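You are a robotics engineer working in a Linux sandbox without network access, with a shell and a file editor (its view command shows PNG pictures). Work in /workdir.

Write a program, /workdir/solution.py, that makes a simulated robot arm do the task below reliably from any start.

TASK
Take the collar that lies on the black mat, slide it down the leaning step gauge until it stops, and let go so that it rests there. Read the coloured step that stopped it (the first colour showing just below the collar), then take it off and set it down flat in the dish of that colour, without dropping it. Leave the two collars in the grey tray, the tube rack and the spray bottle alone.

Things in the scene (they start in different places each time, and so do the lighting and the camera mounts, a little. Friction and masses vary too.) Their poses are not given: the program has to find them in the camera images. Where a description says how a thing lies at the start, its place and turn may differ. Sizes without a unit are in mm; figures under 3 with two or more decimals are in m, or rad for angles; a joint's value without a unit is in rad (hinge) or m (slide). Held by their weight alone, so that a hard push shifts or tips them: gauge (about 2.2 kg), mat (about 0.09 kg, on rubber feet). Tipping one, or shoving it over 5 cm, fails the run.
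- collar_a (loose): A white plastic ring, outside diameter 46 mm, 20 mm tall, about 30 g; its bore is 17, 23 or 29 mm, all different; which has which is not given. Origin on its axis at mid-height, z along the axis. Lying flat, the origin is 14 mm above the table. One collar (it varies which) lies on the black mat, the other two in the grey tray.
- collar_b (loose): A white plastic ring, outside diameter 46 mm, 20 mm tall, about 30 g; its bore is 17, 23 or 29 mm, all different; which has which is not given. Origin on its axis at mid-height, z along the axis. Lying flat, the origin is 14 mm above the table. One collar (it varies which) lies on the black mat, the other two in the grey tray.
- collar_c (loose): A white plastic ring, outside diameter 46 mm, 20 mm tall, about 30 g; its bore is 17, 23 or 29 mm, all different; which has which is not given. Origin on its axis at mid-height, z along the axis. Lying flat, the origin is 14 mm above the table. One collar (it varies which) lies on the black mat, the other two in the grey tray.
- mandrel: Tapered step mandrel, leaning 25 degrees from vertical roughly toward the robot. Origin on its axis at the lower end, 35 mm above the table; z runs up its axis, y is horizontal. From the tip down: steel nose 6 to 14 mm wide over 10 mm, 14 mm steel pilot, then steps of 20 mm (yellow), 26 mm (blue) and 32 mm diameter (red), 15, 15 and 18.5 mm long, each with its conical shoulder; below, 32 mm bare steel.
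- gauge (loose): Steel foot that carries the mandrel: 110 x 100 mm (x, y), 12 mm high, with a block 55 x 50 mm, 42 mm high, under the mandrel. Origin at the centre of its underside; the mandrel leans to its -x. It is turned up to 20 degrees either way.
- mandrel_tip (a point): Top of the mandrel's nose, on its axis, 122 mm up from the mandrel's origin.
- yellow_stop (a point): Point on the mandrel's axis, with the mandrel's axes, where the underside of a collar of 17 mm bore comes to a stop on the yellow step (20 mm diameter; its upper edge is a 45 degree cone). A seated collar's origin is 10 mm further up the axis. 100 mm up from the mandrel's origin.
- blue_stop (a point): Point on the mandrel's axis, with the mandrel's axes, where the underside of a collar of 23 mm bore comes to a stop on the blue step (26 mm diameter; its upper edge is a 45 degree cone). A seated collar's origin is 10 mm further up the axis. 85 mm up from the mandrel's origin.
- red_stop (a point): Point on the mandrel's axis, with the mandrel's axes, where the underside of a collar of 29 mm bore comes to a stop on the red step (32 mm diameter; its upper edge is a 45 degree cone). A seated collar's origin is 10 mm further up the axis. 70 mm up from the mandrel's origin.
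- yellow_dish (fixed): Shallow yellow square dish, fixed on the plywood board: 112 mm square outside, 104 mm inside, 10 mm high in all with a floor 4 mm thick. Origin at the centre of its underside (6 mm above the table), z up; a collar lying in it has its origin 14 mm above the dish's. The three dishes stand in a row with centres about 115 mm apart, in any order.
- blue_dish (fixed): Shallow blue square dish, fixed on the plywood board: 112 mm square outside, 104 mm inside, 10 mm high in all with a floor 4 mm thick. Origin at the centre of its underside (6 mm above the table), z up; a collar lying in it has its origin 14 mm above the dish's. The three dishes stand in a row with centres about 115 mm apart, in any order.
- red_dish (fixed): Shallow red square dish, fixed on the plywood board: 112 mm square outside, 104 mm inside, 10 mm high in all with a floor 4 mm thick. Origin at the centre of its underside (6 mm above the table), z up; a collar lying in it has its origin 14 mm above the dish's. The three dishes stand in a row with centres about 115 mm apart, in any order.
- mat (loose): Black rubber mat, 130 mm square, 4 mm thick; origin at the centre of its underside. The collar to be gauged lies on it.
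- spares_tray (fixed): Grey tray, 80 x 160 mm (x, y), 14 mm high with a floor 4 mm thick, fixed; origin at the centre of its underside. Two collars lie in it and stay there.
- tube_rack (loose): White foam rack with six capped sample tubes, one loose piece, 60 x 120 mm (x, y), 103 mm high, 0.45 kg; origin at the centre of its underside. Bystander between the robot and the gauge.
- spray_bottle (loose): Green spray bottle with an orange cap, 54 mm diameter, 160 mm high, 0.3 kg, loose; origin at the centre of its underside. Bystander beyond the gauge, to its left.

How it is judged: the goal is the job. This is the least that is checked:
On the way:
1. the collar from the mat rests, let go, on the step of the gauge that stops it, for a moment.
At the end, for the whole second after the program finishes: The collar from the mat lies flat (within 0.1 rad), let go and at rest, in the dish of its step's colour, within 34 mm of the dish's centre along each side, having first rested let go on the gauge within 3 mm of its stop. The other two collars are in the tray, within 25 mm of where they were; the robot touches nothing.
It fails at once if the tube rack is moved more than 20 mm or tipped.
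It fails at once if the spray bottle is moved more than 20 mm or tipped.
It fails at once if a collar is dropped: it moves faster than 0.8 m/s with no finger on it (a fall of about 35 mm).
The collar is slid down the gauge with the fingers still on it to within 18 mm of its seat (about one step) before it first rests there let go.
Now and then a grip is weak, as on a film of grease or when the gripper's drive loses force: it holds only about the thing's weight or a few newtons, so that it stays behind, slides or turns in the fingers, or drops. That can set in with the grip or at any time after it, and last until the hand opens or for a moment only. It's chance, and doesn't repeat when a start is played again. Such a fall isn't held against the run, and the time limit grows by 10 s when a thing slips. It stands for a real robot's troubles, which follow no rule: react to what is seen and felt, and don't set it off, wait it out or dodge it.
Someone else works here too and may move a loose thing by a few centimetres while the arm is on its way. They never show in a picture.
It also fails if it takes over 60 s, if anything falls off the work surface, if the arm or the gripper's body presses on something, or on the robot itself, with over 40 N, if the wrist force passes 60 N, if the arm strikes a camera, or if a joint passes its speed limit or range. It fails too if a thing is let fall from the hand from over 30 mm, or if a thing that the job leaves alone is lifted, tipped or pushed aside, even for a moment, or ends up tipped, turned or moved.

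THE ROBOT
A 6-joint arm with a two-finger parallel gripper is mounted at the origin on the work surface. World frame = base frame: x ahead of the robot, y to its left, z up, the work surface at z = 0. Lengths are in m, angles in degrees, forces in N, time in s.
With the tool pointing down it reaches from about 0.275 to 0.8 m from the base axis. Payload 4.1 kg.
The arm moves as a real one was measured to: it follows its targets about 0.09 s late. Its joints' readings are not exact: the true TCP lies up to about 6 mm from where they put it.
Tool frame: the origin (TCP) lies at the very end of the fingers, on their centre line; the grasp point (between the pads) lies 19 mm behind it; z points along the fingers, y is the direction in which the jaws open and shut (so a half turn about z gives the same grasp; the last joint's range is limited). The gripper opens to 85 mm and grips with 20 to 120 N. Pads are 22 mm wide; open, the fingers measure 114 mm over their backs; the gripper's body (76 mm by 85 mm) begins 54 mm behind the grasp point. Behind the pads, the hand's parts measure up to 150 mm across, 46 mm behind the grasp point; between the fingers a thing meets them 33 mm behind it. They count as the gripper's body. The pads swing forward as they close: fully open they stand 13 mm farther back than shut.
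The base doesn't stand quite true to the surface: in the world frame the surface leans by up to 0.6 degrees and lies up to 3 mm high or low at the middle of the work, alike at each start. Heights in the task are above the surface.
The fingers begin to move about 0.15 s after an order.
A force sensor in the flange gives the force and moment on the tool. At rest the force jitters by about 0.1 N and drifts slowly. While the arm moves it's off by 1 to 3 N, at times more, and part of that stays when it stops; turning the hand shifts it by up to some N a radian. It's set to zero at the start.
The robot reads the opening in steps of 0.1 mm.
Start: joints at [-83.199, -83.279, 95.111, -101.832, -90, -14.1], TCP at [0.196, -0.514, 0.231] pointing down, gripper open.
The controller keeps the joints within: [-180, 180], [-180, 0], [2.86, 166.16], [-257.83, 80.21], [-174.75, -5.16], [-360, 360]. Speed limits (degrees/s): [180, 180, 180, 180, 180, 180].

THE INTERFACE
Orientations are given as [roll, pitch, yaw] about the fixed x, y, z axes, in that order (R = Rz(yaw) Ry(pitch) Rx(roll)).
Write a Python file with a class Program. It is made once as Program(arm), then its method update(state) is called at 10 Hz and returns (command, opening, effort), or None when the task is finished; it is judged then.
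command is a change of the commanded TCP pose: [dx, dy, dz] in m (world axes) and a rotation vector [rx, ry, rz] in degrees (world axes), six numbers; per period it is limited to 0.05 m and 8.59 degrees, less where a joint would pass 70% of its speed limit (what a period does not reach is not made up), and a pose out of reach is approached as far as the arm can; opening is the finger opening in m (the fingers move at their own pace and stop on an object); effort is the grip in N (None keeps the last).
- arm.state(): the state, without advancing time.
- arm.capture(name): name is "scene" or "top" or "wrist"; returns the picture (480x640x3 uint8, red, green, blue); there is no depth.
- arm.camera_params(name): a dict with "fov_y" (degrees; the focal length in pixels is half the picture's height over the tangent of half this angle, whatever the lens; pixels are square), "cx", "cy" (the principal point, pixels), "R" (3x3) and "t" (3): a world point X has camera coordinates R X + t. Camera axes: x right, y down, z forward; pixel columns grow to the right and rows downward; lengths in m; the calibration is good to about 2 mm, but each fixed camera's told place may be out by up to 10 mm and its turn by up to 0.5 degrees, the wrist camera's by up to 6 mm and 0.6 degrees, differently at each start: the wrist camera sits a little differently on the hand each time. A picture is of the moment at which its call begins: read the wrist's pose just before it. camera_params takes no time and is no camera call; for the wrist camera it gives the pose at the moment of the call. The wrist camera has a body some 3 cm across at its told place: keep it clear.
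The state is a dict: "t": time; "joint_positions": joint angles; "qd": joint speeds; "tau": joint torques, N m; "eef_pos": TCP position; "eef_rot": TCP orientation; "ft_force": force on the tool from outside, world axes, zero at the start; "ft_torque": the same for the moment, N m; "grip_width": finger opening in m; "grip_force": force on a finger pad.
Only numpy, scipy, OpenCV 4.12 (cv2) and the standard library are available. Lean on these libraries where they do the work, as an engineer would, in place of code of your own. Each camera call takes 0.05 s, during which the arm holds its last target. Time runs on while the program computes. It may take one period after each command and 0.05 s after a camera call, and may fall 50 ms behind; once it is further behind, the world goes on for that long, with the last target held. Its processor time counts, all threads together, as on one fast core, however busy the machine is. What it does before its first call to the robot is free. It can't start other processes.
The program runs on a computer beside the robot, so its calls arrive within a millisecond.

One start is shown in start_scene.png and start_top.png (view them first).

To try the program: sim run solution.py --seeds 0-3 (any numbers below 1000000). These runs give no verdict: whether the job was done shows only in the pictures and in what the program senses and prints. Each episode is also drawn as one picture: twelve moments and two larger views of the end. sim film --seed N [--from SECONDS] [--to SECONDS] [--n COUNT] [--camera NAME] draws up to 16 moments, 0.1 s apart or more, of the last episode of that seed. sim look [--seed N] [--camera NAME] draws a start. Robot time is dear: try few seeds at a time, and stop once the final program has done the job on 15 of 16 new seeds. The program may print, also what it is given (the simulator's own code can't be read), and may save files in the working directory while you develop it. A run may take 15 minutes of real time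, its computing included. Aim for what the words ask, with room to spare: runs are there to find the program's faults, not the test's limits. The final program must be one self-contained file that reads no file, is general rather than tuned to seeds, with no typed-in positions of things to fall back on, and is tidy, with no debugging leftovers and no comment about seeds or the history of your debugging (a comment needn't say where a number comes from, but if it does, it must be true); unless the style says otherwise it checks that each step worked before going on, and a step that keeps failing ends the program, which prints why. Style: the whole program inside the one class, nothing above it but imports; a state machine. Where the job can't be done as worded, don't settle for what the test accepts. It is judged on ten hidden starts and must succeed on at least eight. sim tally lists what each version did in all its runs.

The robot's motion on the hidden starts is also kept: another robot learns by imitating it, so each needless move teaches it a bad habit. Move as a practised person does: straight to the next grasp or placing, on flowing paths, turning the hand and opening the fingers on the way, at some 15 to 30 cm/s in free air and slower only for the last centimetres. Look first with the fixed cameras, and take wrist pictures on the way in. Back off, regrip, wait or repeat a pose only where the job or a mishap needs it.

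```bash
cd /workdir; ls -la; sim --help; nproc; python3 -V
```

View /workdir/start_scene.png

View /workdir/start_top.png

```text
total 844
drwxr-xr-x  3 agent agent   4096 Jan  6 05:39 .
drwxr-xr-x 23 root  root    4096 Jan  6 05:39 ..
drwxr-xr-x  2 agent agent   4096 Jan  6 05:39 pics
-rw-r--r--  1 agent agent 478305 Jan  1  1970 start_scene.png
-rw-r--r--  1 agent agent 372269 Jan  1  1970 start_top.png
usage: sim [-h] {run,look,film,tally} ...

positional arguments:
  {run,look,film,tally}

options:
  -h, --help            show this help message and exit
4
Python 3.13.15
```

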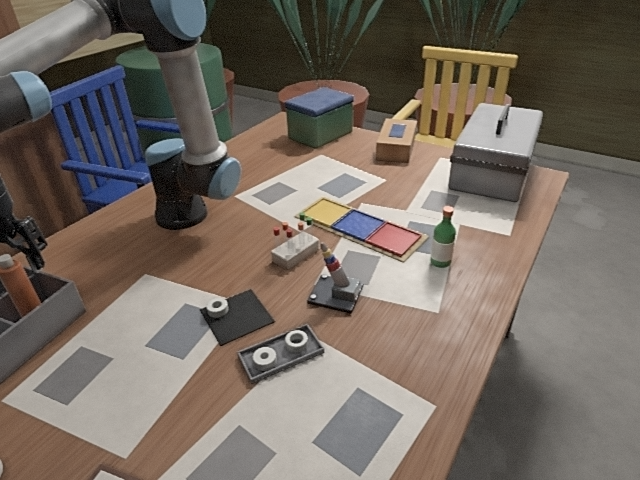

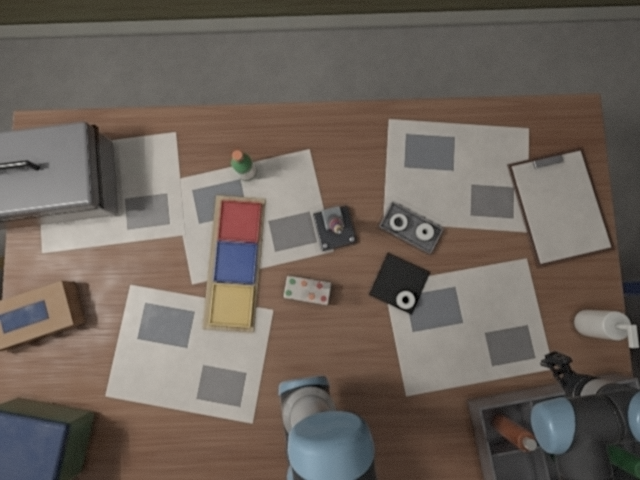

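```bash
cd /workdir; for c in run look film tally; do sim $c --help; done; ls pics; python3 -c "import numpy,scipy,cv2;print(numpy.__version__,scipy.__version__,cv2.__version__)"; pip list 2>/dev/null
```

```text
usage: sim run [-h] [--seeds SEEDS] [--film] program

positional arguments:
  program

options:
  -h, --help     show this help message and exit
  --seeds SEEDS
  --film
usage: sim look [-h] [--seed SEED] [--camera CAMERA]

options:
  -h, --help       show this help message and exit
  --seed SEED
  --camera CAMERA
usage: sim film [-h] [--seed SEED] [--from START] [--to STOP] [--n N]
                [--camera CAMERA]

options:
  -h, --help       show this help message and exit
  --seed SEED
  --from START
  --to STOP
  --n N
  --camera CAMERA
usage: sim tally [-h] [program]

positional arguments:
  program

options:
  -h, --help  show this help message and exit
2.3.5 1.16.1 4.12.0
```

```bash
cd /workdir; mkdir -p dev data; cat > dev/cap.py <<'E'
import numpy as np, cv2, pickle, time, os
class Program:
    def __init__(s, arm):
        s.arm=arm
    def update(s, st):
        d={'st':st}
        for n in ('scene','top','wrist'):
            d[n+'_p']=s.arm.camera_params(n); d[n]=s.arm.capture(n)
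        k=len([f for f in os.listdir('/workdir/data') if f.startswith('s0')])
        pickle.dump(d,open('/workdir/data/s0_%02d.pkl'%k,'wb'))
        print(st); print({n:d[n+'_p'] for n in ('scene','top','wrist')})
        return None
E
time sim run dev/cap.py --seeds 0-1; ls data pics
```

```text
seed 0: ran (1.45 s)
  peaks (forces smoothed over 0.04 s; joint_speed as a share of its limit): {'wrist_N': 0.04, 'joint_speed': 0.0}
  printed:
    {'t': 0.0, 'joint_positions': array([ -83.20034735,  -83.28010307,   95.11282746, -101.83155975,
            -90.00021046,  -14.10301235]), 'qd': array([ 0.11254544, -0.05694034, -0.16272214, -0.09366827, -0.11486141,
           -0.00419306]), 'tau': array([ 1.09431674e-01, -2.78102353e+01, -2.27064896e+01, -2.53618672e+00,
            6.55428791e-03,  5.15463286e-03]), 'eef_pos': array([ 0.1962095 , -0.51377926,  0.23129665]), 'eef_rot': array([-1.79999920e+02,  1.18081814e-03, -6.90973350e+01]), 'ft_force': array([0., 0., 0.]), 'ft_torque': array([-3.19994724e-05, -4.50242800e-04,  2.72356552e-04]), 'grip_force': 0.0, 'grip_width': 0.085408}
    {'scene': {'fov_y': 54.21689545172043, 'cx': 330.09142382174963, 'cy': 237.565889244214, 'R': array([[ 8.41907246e-01,  5.39622001e-01,  5.33584261e-04],
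           [ 3.19177337e-01, -4.97176193e-01, -8.06809556e-01],
           [-4.35106902e-01,  6.79429120e-01, -5.90811353e-01]]), 't': array([-0.43082525, -0.10455028,  1.44338787])}, 'top': {'fov_y': 55.49406800052752, 'cx': 314.35584436636117, 'cy': 235.96945073063006, 'R': array([[ 0.00816318, -0.99996284, -0.00277251],
           [-0.99216119, -0.00775368, -0.12472392],
           [ 0.12469779,  0.00376892, -0.99218761]]), 't': array([-0.04350383,  0.55901234,  1.1981841 ])}, 'wrist': {'fov_y': 64.35444622950916, 'cx': 313.0802205280552, 'cy': 242.3662398719588, 'R': array([[-9.34372886e-01, -3.56296578e-01, -2.41312330e-04],
           [-3.39755308e-01,  8.90789719e-01,  3.01761508e-01],
           [-1.07301634e-01,  2.82039758e-01, -9.53383414e-01]]), 't': array([0.02435243, 0.48492749, 0.54635777])}}
seed 1: ran (1.45 s)
  peaks (forces smoothed over 0.04 s; joint_speed as a share of its limit): {'wrist_N': 0.04, 'joint_speed': 0.0}
  printed:
    {'t': 0.0, 'joint_positions': array([ -83.19897225,  -83.27872797,   95.11145236, -101.83224729,
            -90.00021046,  -14.10026216]), 'qd': array([-0.01051264,  0.02980702, -0.13647597, -0.0270124 ,  0.22757081,
            0.15107798]), 'tau': array([ 1.12250993e-01, -2.78272837e+01, -2.27000549e+01, -2.53425596e+00,
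            2.09209060e-02,  1.20611914e-02]), 'eef_pos': array([ 0.19622342, -0.51378786,  0.23129666]), 'eef_rot': array([ 1.79999912e+02,  5.13987848e-04, -6.90987101e+01]), 'ft_force': array([0., 0., 0.]), 'ft_torque': array([0.00521857, 0.00347885, 0.00196641]), 'grip_force': 0.0, 'grip_width': 0.085408}
    {'scene': {'fov_y': 54.21689545172043, 'cx': 330.09142382174963, 'cy': 237.565889244214, 'R': array([[ 0.8606844 ,  0.5088476 , -0.01721858],
           [ 0.30239239, -0.53810111, -0.78676936],
           [-0.40961104,  0.67195335, -0.61700688]]), 't': array([-0.46007968, -0.12200611,  1.40889448])}, 'top': {'fov_y': 55.49406800052752, 'cx': 314.35584436636117, 'cy': 235.96945073063006, 'R': array([[ 0.01451181, -0.99967504,  0.0209575 ],
           [-0.99149586, -0.01709769, -0.12901019],
           [ 0.1293266 , -0.01890711, -0.99142178]]), 't': array([-0.05317248,  0.55571601,  1.17448816])}, 'wrist': {'fov_y': 64.35444622950916, 'cx': 313.0802205280552, 'cy': 242.3662398719588, 'R': array([[-9.34372886e-01, -3.56296578e-01, -2.41312330e-04],
           [-3.39755308e-01,  8.90789719e-01,  3.01761508e-01],
           [-1.07301634e-01,  2.82039758e-01, -9.53383414e-01]]), 't': array([0.02434845, 0.48492735, 0.54635666])}}
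2 run
data:
s0_00.pkl
s0_01.pkl

pics:

real	0m2.840s
user	0m0.018s
sys	0m0.007s
```

```bash
cd /workdir; sed -i '/print(st)/d' dev/cap.py; sim run dev/cap.py --seeds 2-11 | grep -c ran; cat > dev/mont.py <<'E'
import pickle,cv2,numpy as np,glob
fs=sorted(glob.glob('data/s0_*.pkl'))
for n in('top','scene'):
    ims=[pickle.load(open(f,'rb'))[n][:,:,::-1] for f in fs]
    if n=='top': ims=[i[100:400,140:540] for i in ims]
    else: ims=[i[140:440,130:530] for i in ims]
    cv2.imwrite(f'dev/{n}.png',np.vstack([np.hstack(ims[i:i+4]) for i in(0,4,8)]))
cv2.imwrite('dev/w.png',pickle.load(open(fs[0],'rb'))['wrist'][:,:,::-1])
E
python3 dev/mont.py; ls . pics
```

View /workdir/dev/top.png

View /workdir/dev/scene.png

View /workdir/dev/w.png

```text
10
.:
data
dev
pics
start_scene.png
start_top.png

pics:
```

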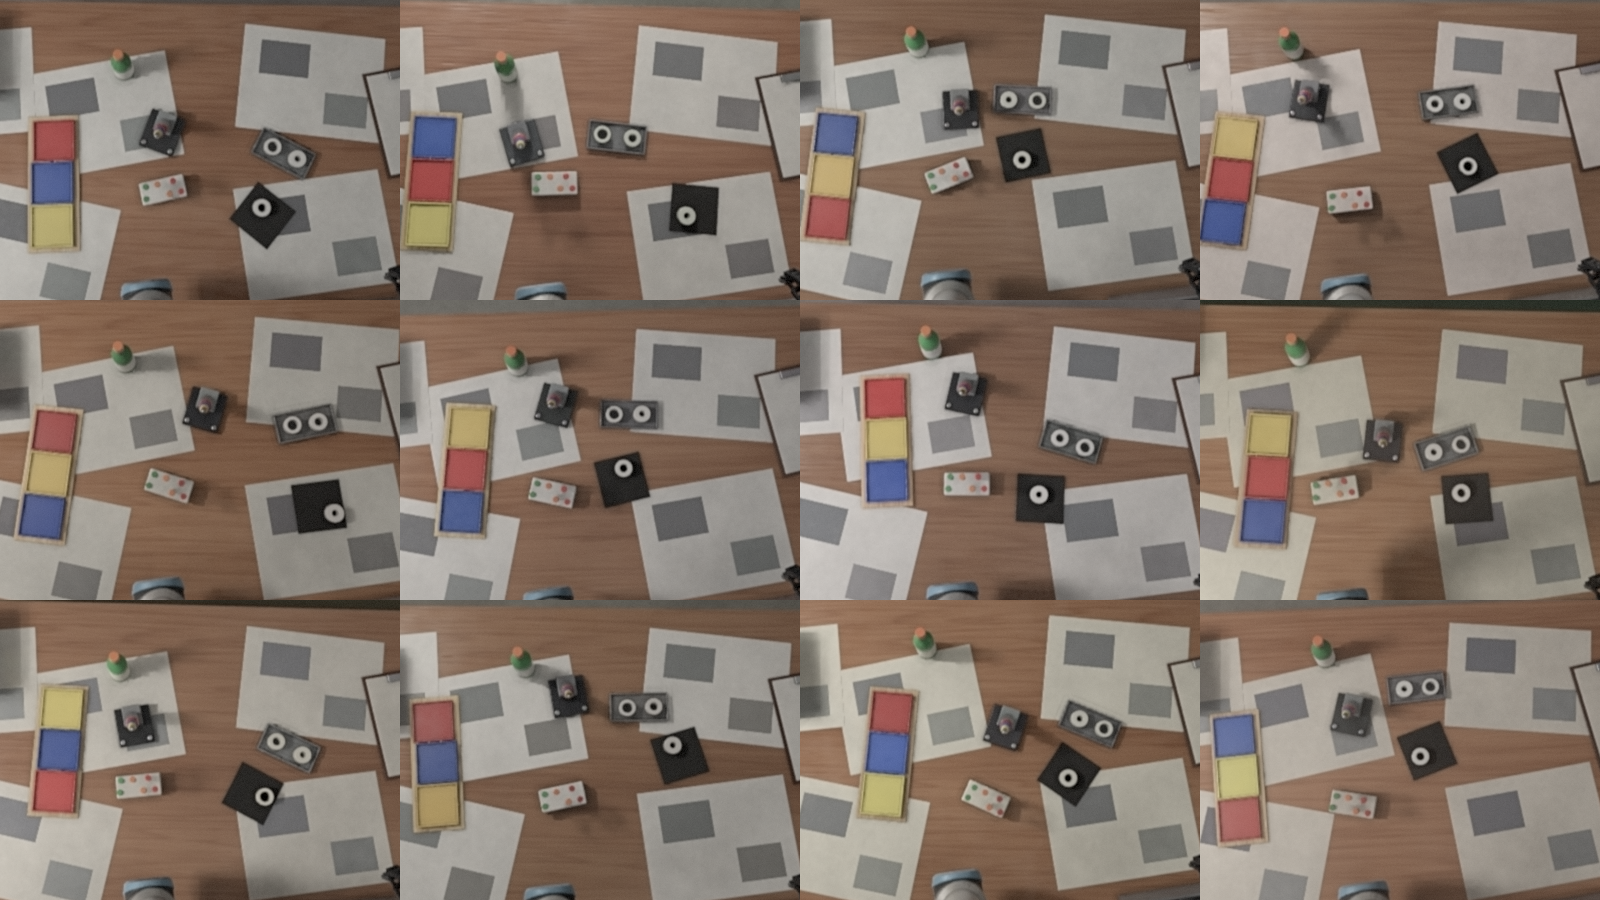

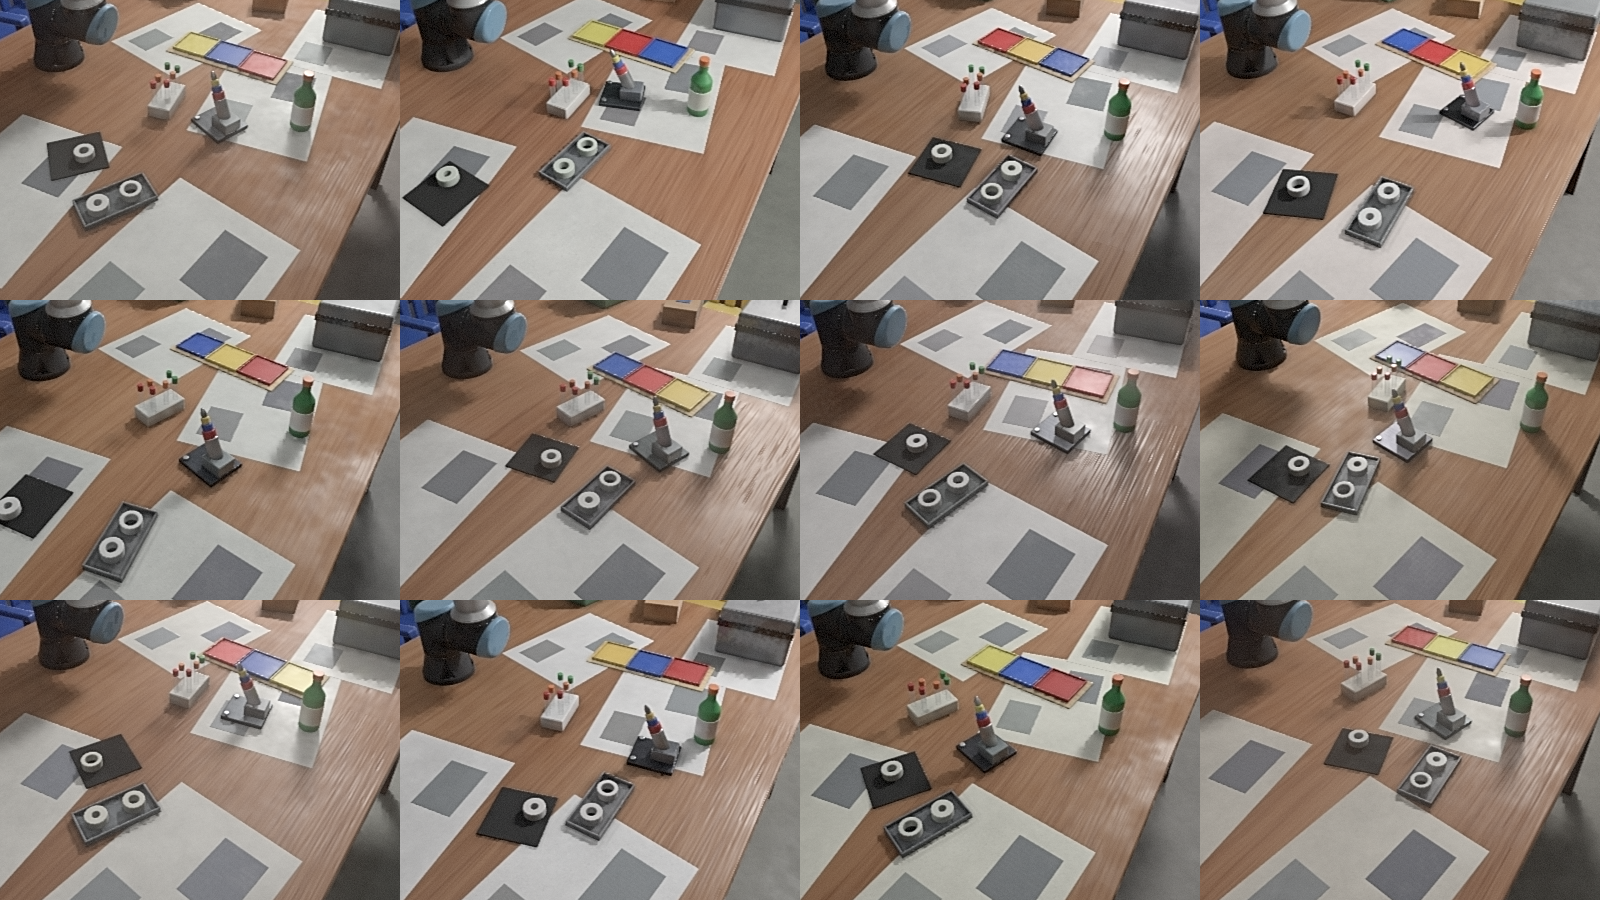

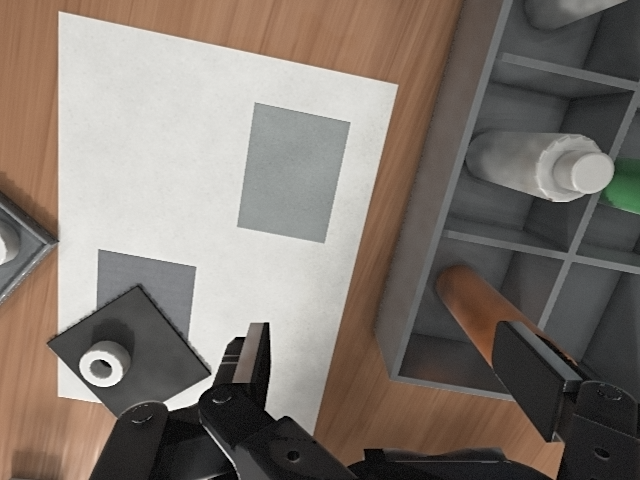

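```bash
cd /workdir; cat > dev/g.py <<'E'
import pickle,cv2,numpy as np,glob
from scipy.spatial.transform import Rotation as Ro
np.set_printoptions(precision=4,suppress=True)
fs=sorted(glob.glob('data/s0_*.pkl'))
for f in fs[:12:3]:
    d=pickle.load(open(f,'rb')); st=d['st']
    Rt=Ro.from_euler('xyz',st['eef_rot'],degrees=True).as_matrix()
    p=d['wrist_p']; C=-p['R'].T@p['t']
    print(Rt.T@(C-st['eef_pos'])); print(Rt.T@p['R'].T)
    for n in('top','scene'): print(n,-d[n+'_p']['R'].T@d[n+'_p']['t'])
print(Rt)
ws=[pickle.load(open(f,'rb'))['wrist'][:,:,::-1] for f in fs]
cv2.imwrite('dev/w.png',np.vstack([np.hstack(ws[i:i+3]) for i in(0,3)]))
ims=[cv2.resize(pickle.load(open(f,'rb'))['scene'][190:330,290:430,::-1],None,fx=3,fy=3,interpolation=cv2.INTER_CUBIC) for f in fs]
cv2.imwrite('dev/scene.png',np.vstack([np.hstack(ims[i:i+4]) for i in(0,4,8)]))
E
python3 dev/g.py
```

View /workdir/dev/w.png

View /workdir/dev/scene.png

```text
[ 0.0772 -0.0239 -0.1433]
[[-0.0005 -0.9534 -0.3017]
 [ 1.     -0.0004 -0.0004]
 [ 0.0002 -0.3017  0.9534]]
top [ 0.4056 -0.0437  1.2584]
scene [ 1.0241 -0.8002  0.7686]
[ 0.0772 -0.0239 -0.1432]
[[-0.0005 -0.9534 -0.3018]
 [ 1.     -0.0004 -0.0004]
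 [ 0.0002 -0.3018  0.9534]]
top [ 0.406  -0.0438  1.268 ]
scene [ 1.0382 -0.7764  0.7635]
[ 0.0772 -0.0239 -0.1433]
[[-0.0005 -0.9534 -0.3018]
 [ 1.     -0.0004 -0.0004]
 [ 0.0002 -0.3018  0.9534]]
top [ 0.3838 -0.0444  1.2468]
scene [ 0.9981 -0.7904  0.7415]
[ 0.0772 -0.0239 -0.1433]
[[-0.0005 -0.9534 -0.3017]
 [ 1.     -0.0004 -0.0004]
 [ 0.0003 -0.3017  0.9534]]
top [ 0.4193 -0.0464  1.2559]
scene [ 0.9929 -0.778   0.7703]
[[ 0.3568 -0.9342 -0.    ]
 [-0.9342 -0.3568  0.0001]
 [-0.0001  0.     -1.    ]]
```

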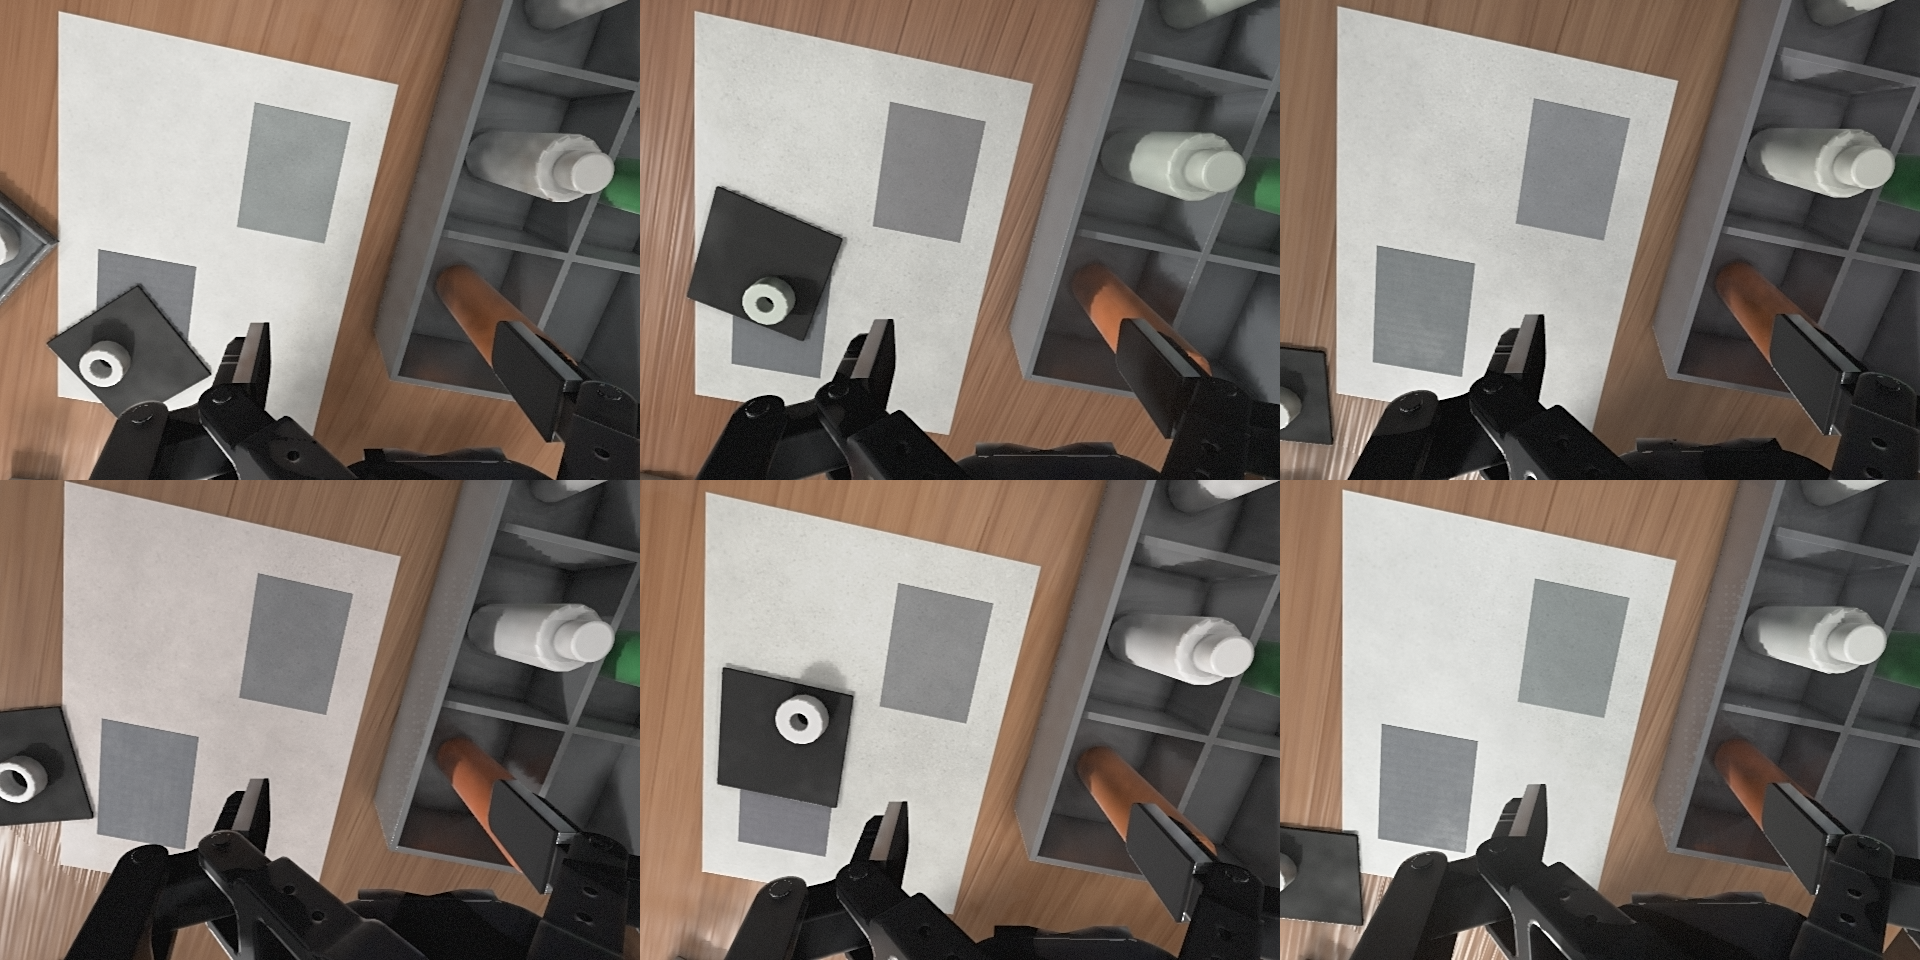

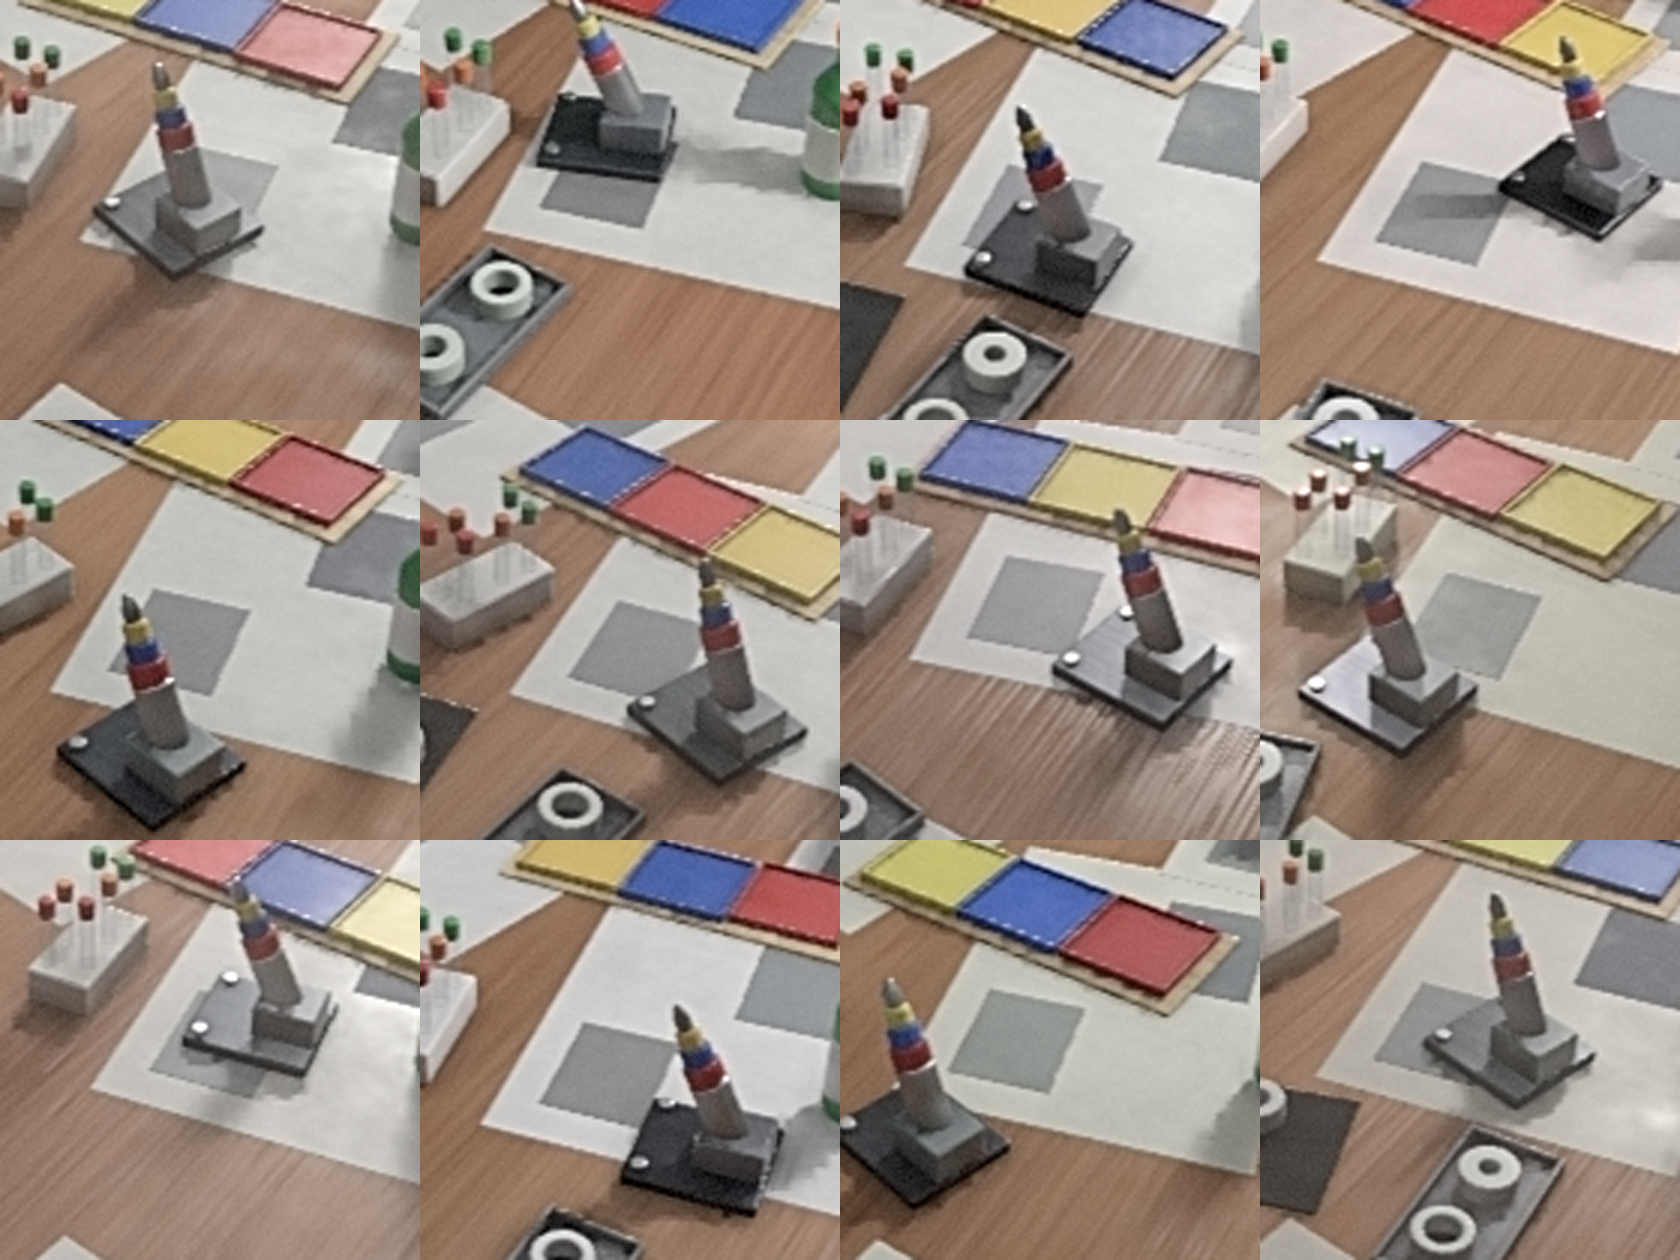

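```bash
cd /workdir; cat > dev/dist.py <<'E'
import pickle,cv2,numpy as np
from scipy.ndimage import map_coordinates as mc
def line(im,a,b,w=6):
    g=cv2.cvtColor(im,cv2.COLOR_RGB2GRAY).astype(float); a=np.array(a,float);b=np.array(b,float)
    t=np.linspace(.03,.97,60); P=a+t[:,None]*(b-a); n=np.array([-(b-a)[1],(b-a)[0]]);n/=np.linalg.norm(n)
    o=np.arange(-w,w+.01,.1); Q=P[:,None]+o[None,:,None]*n
    v=mc(cv2.GaussianBlur(g,(0,0),1),[Q[...,1],Q[...,0]],order=3); e=o[np.abs(np.gradient(v,axis=1)).argmax(1)]
    c=np.polyfit(t*2-1,e,2); print(a,b,'sag',c[0].round(2),'rms',(e-np.polyval(c,t*2-1)).std().round(2))
d=pickle.load(open('data/s0_02.pkl','rb'))
line(d['wrist'],(57,7),(55,340));line(d['wrist'],(57,7),(397,80));line(d['wrist'],(397,80),(322,400))
cv2.imwrite('dev/a.png',np.hstack([d['top'],d['scene']])[:,:,::-1])
cv2.imwrite('dev/w.png',cv2.resize((255*(d['wrist'][290:480,160:640,::-1]/255)**.6).astype('u1'),None,fx=4,fy=4,interpolation=cv2.INTER_CUBIC))
E
python3 dev/dist.py
```

View /workdir/dev/w.png

View /workdir/dev/a.png

```text
[57.  7.] [ 55. 340.] sag -0.18 rms 0.07
[57.  7.] [397.  80.] sag 0.06 rms 0.06
[397.  80.] [322. 400.] sag -0.01 rms 0.05
```

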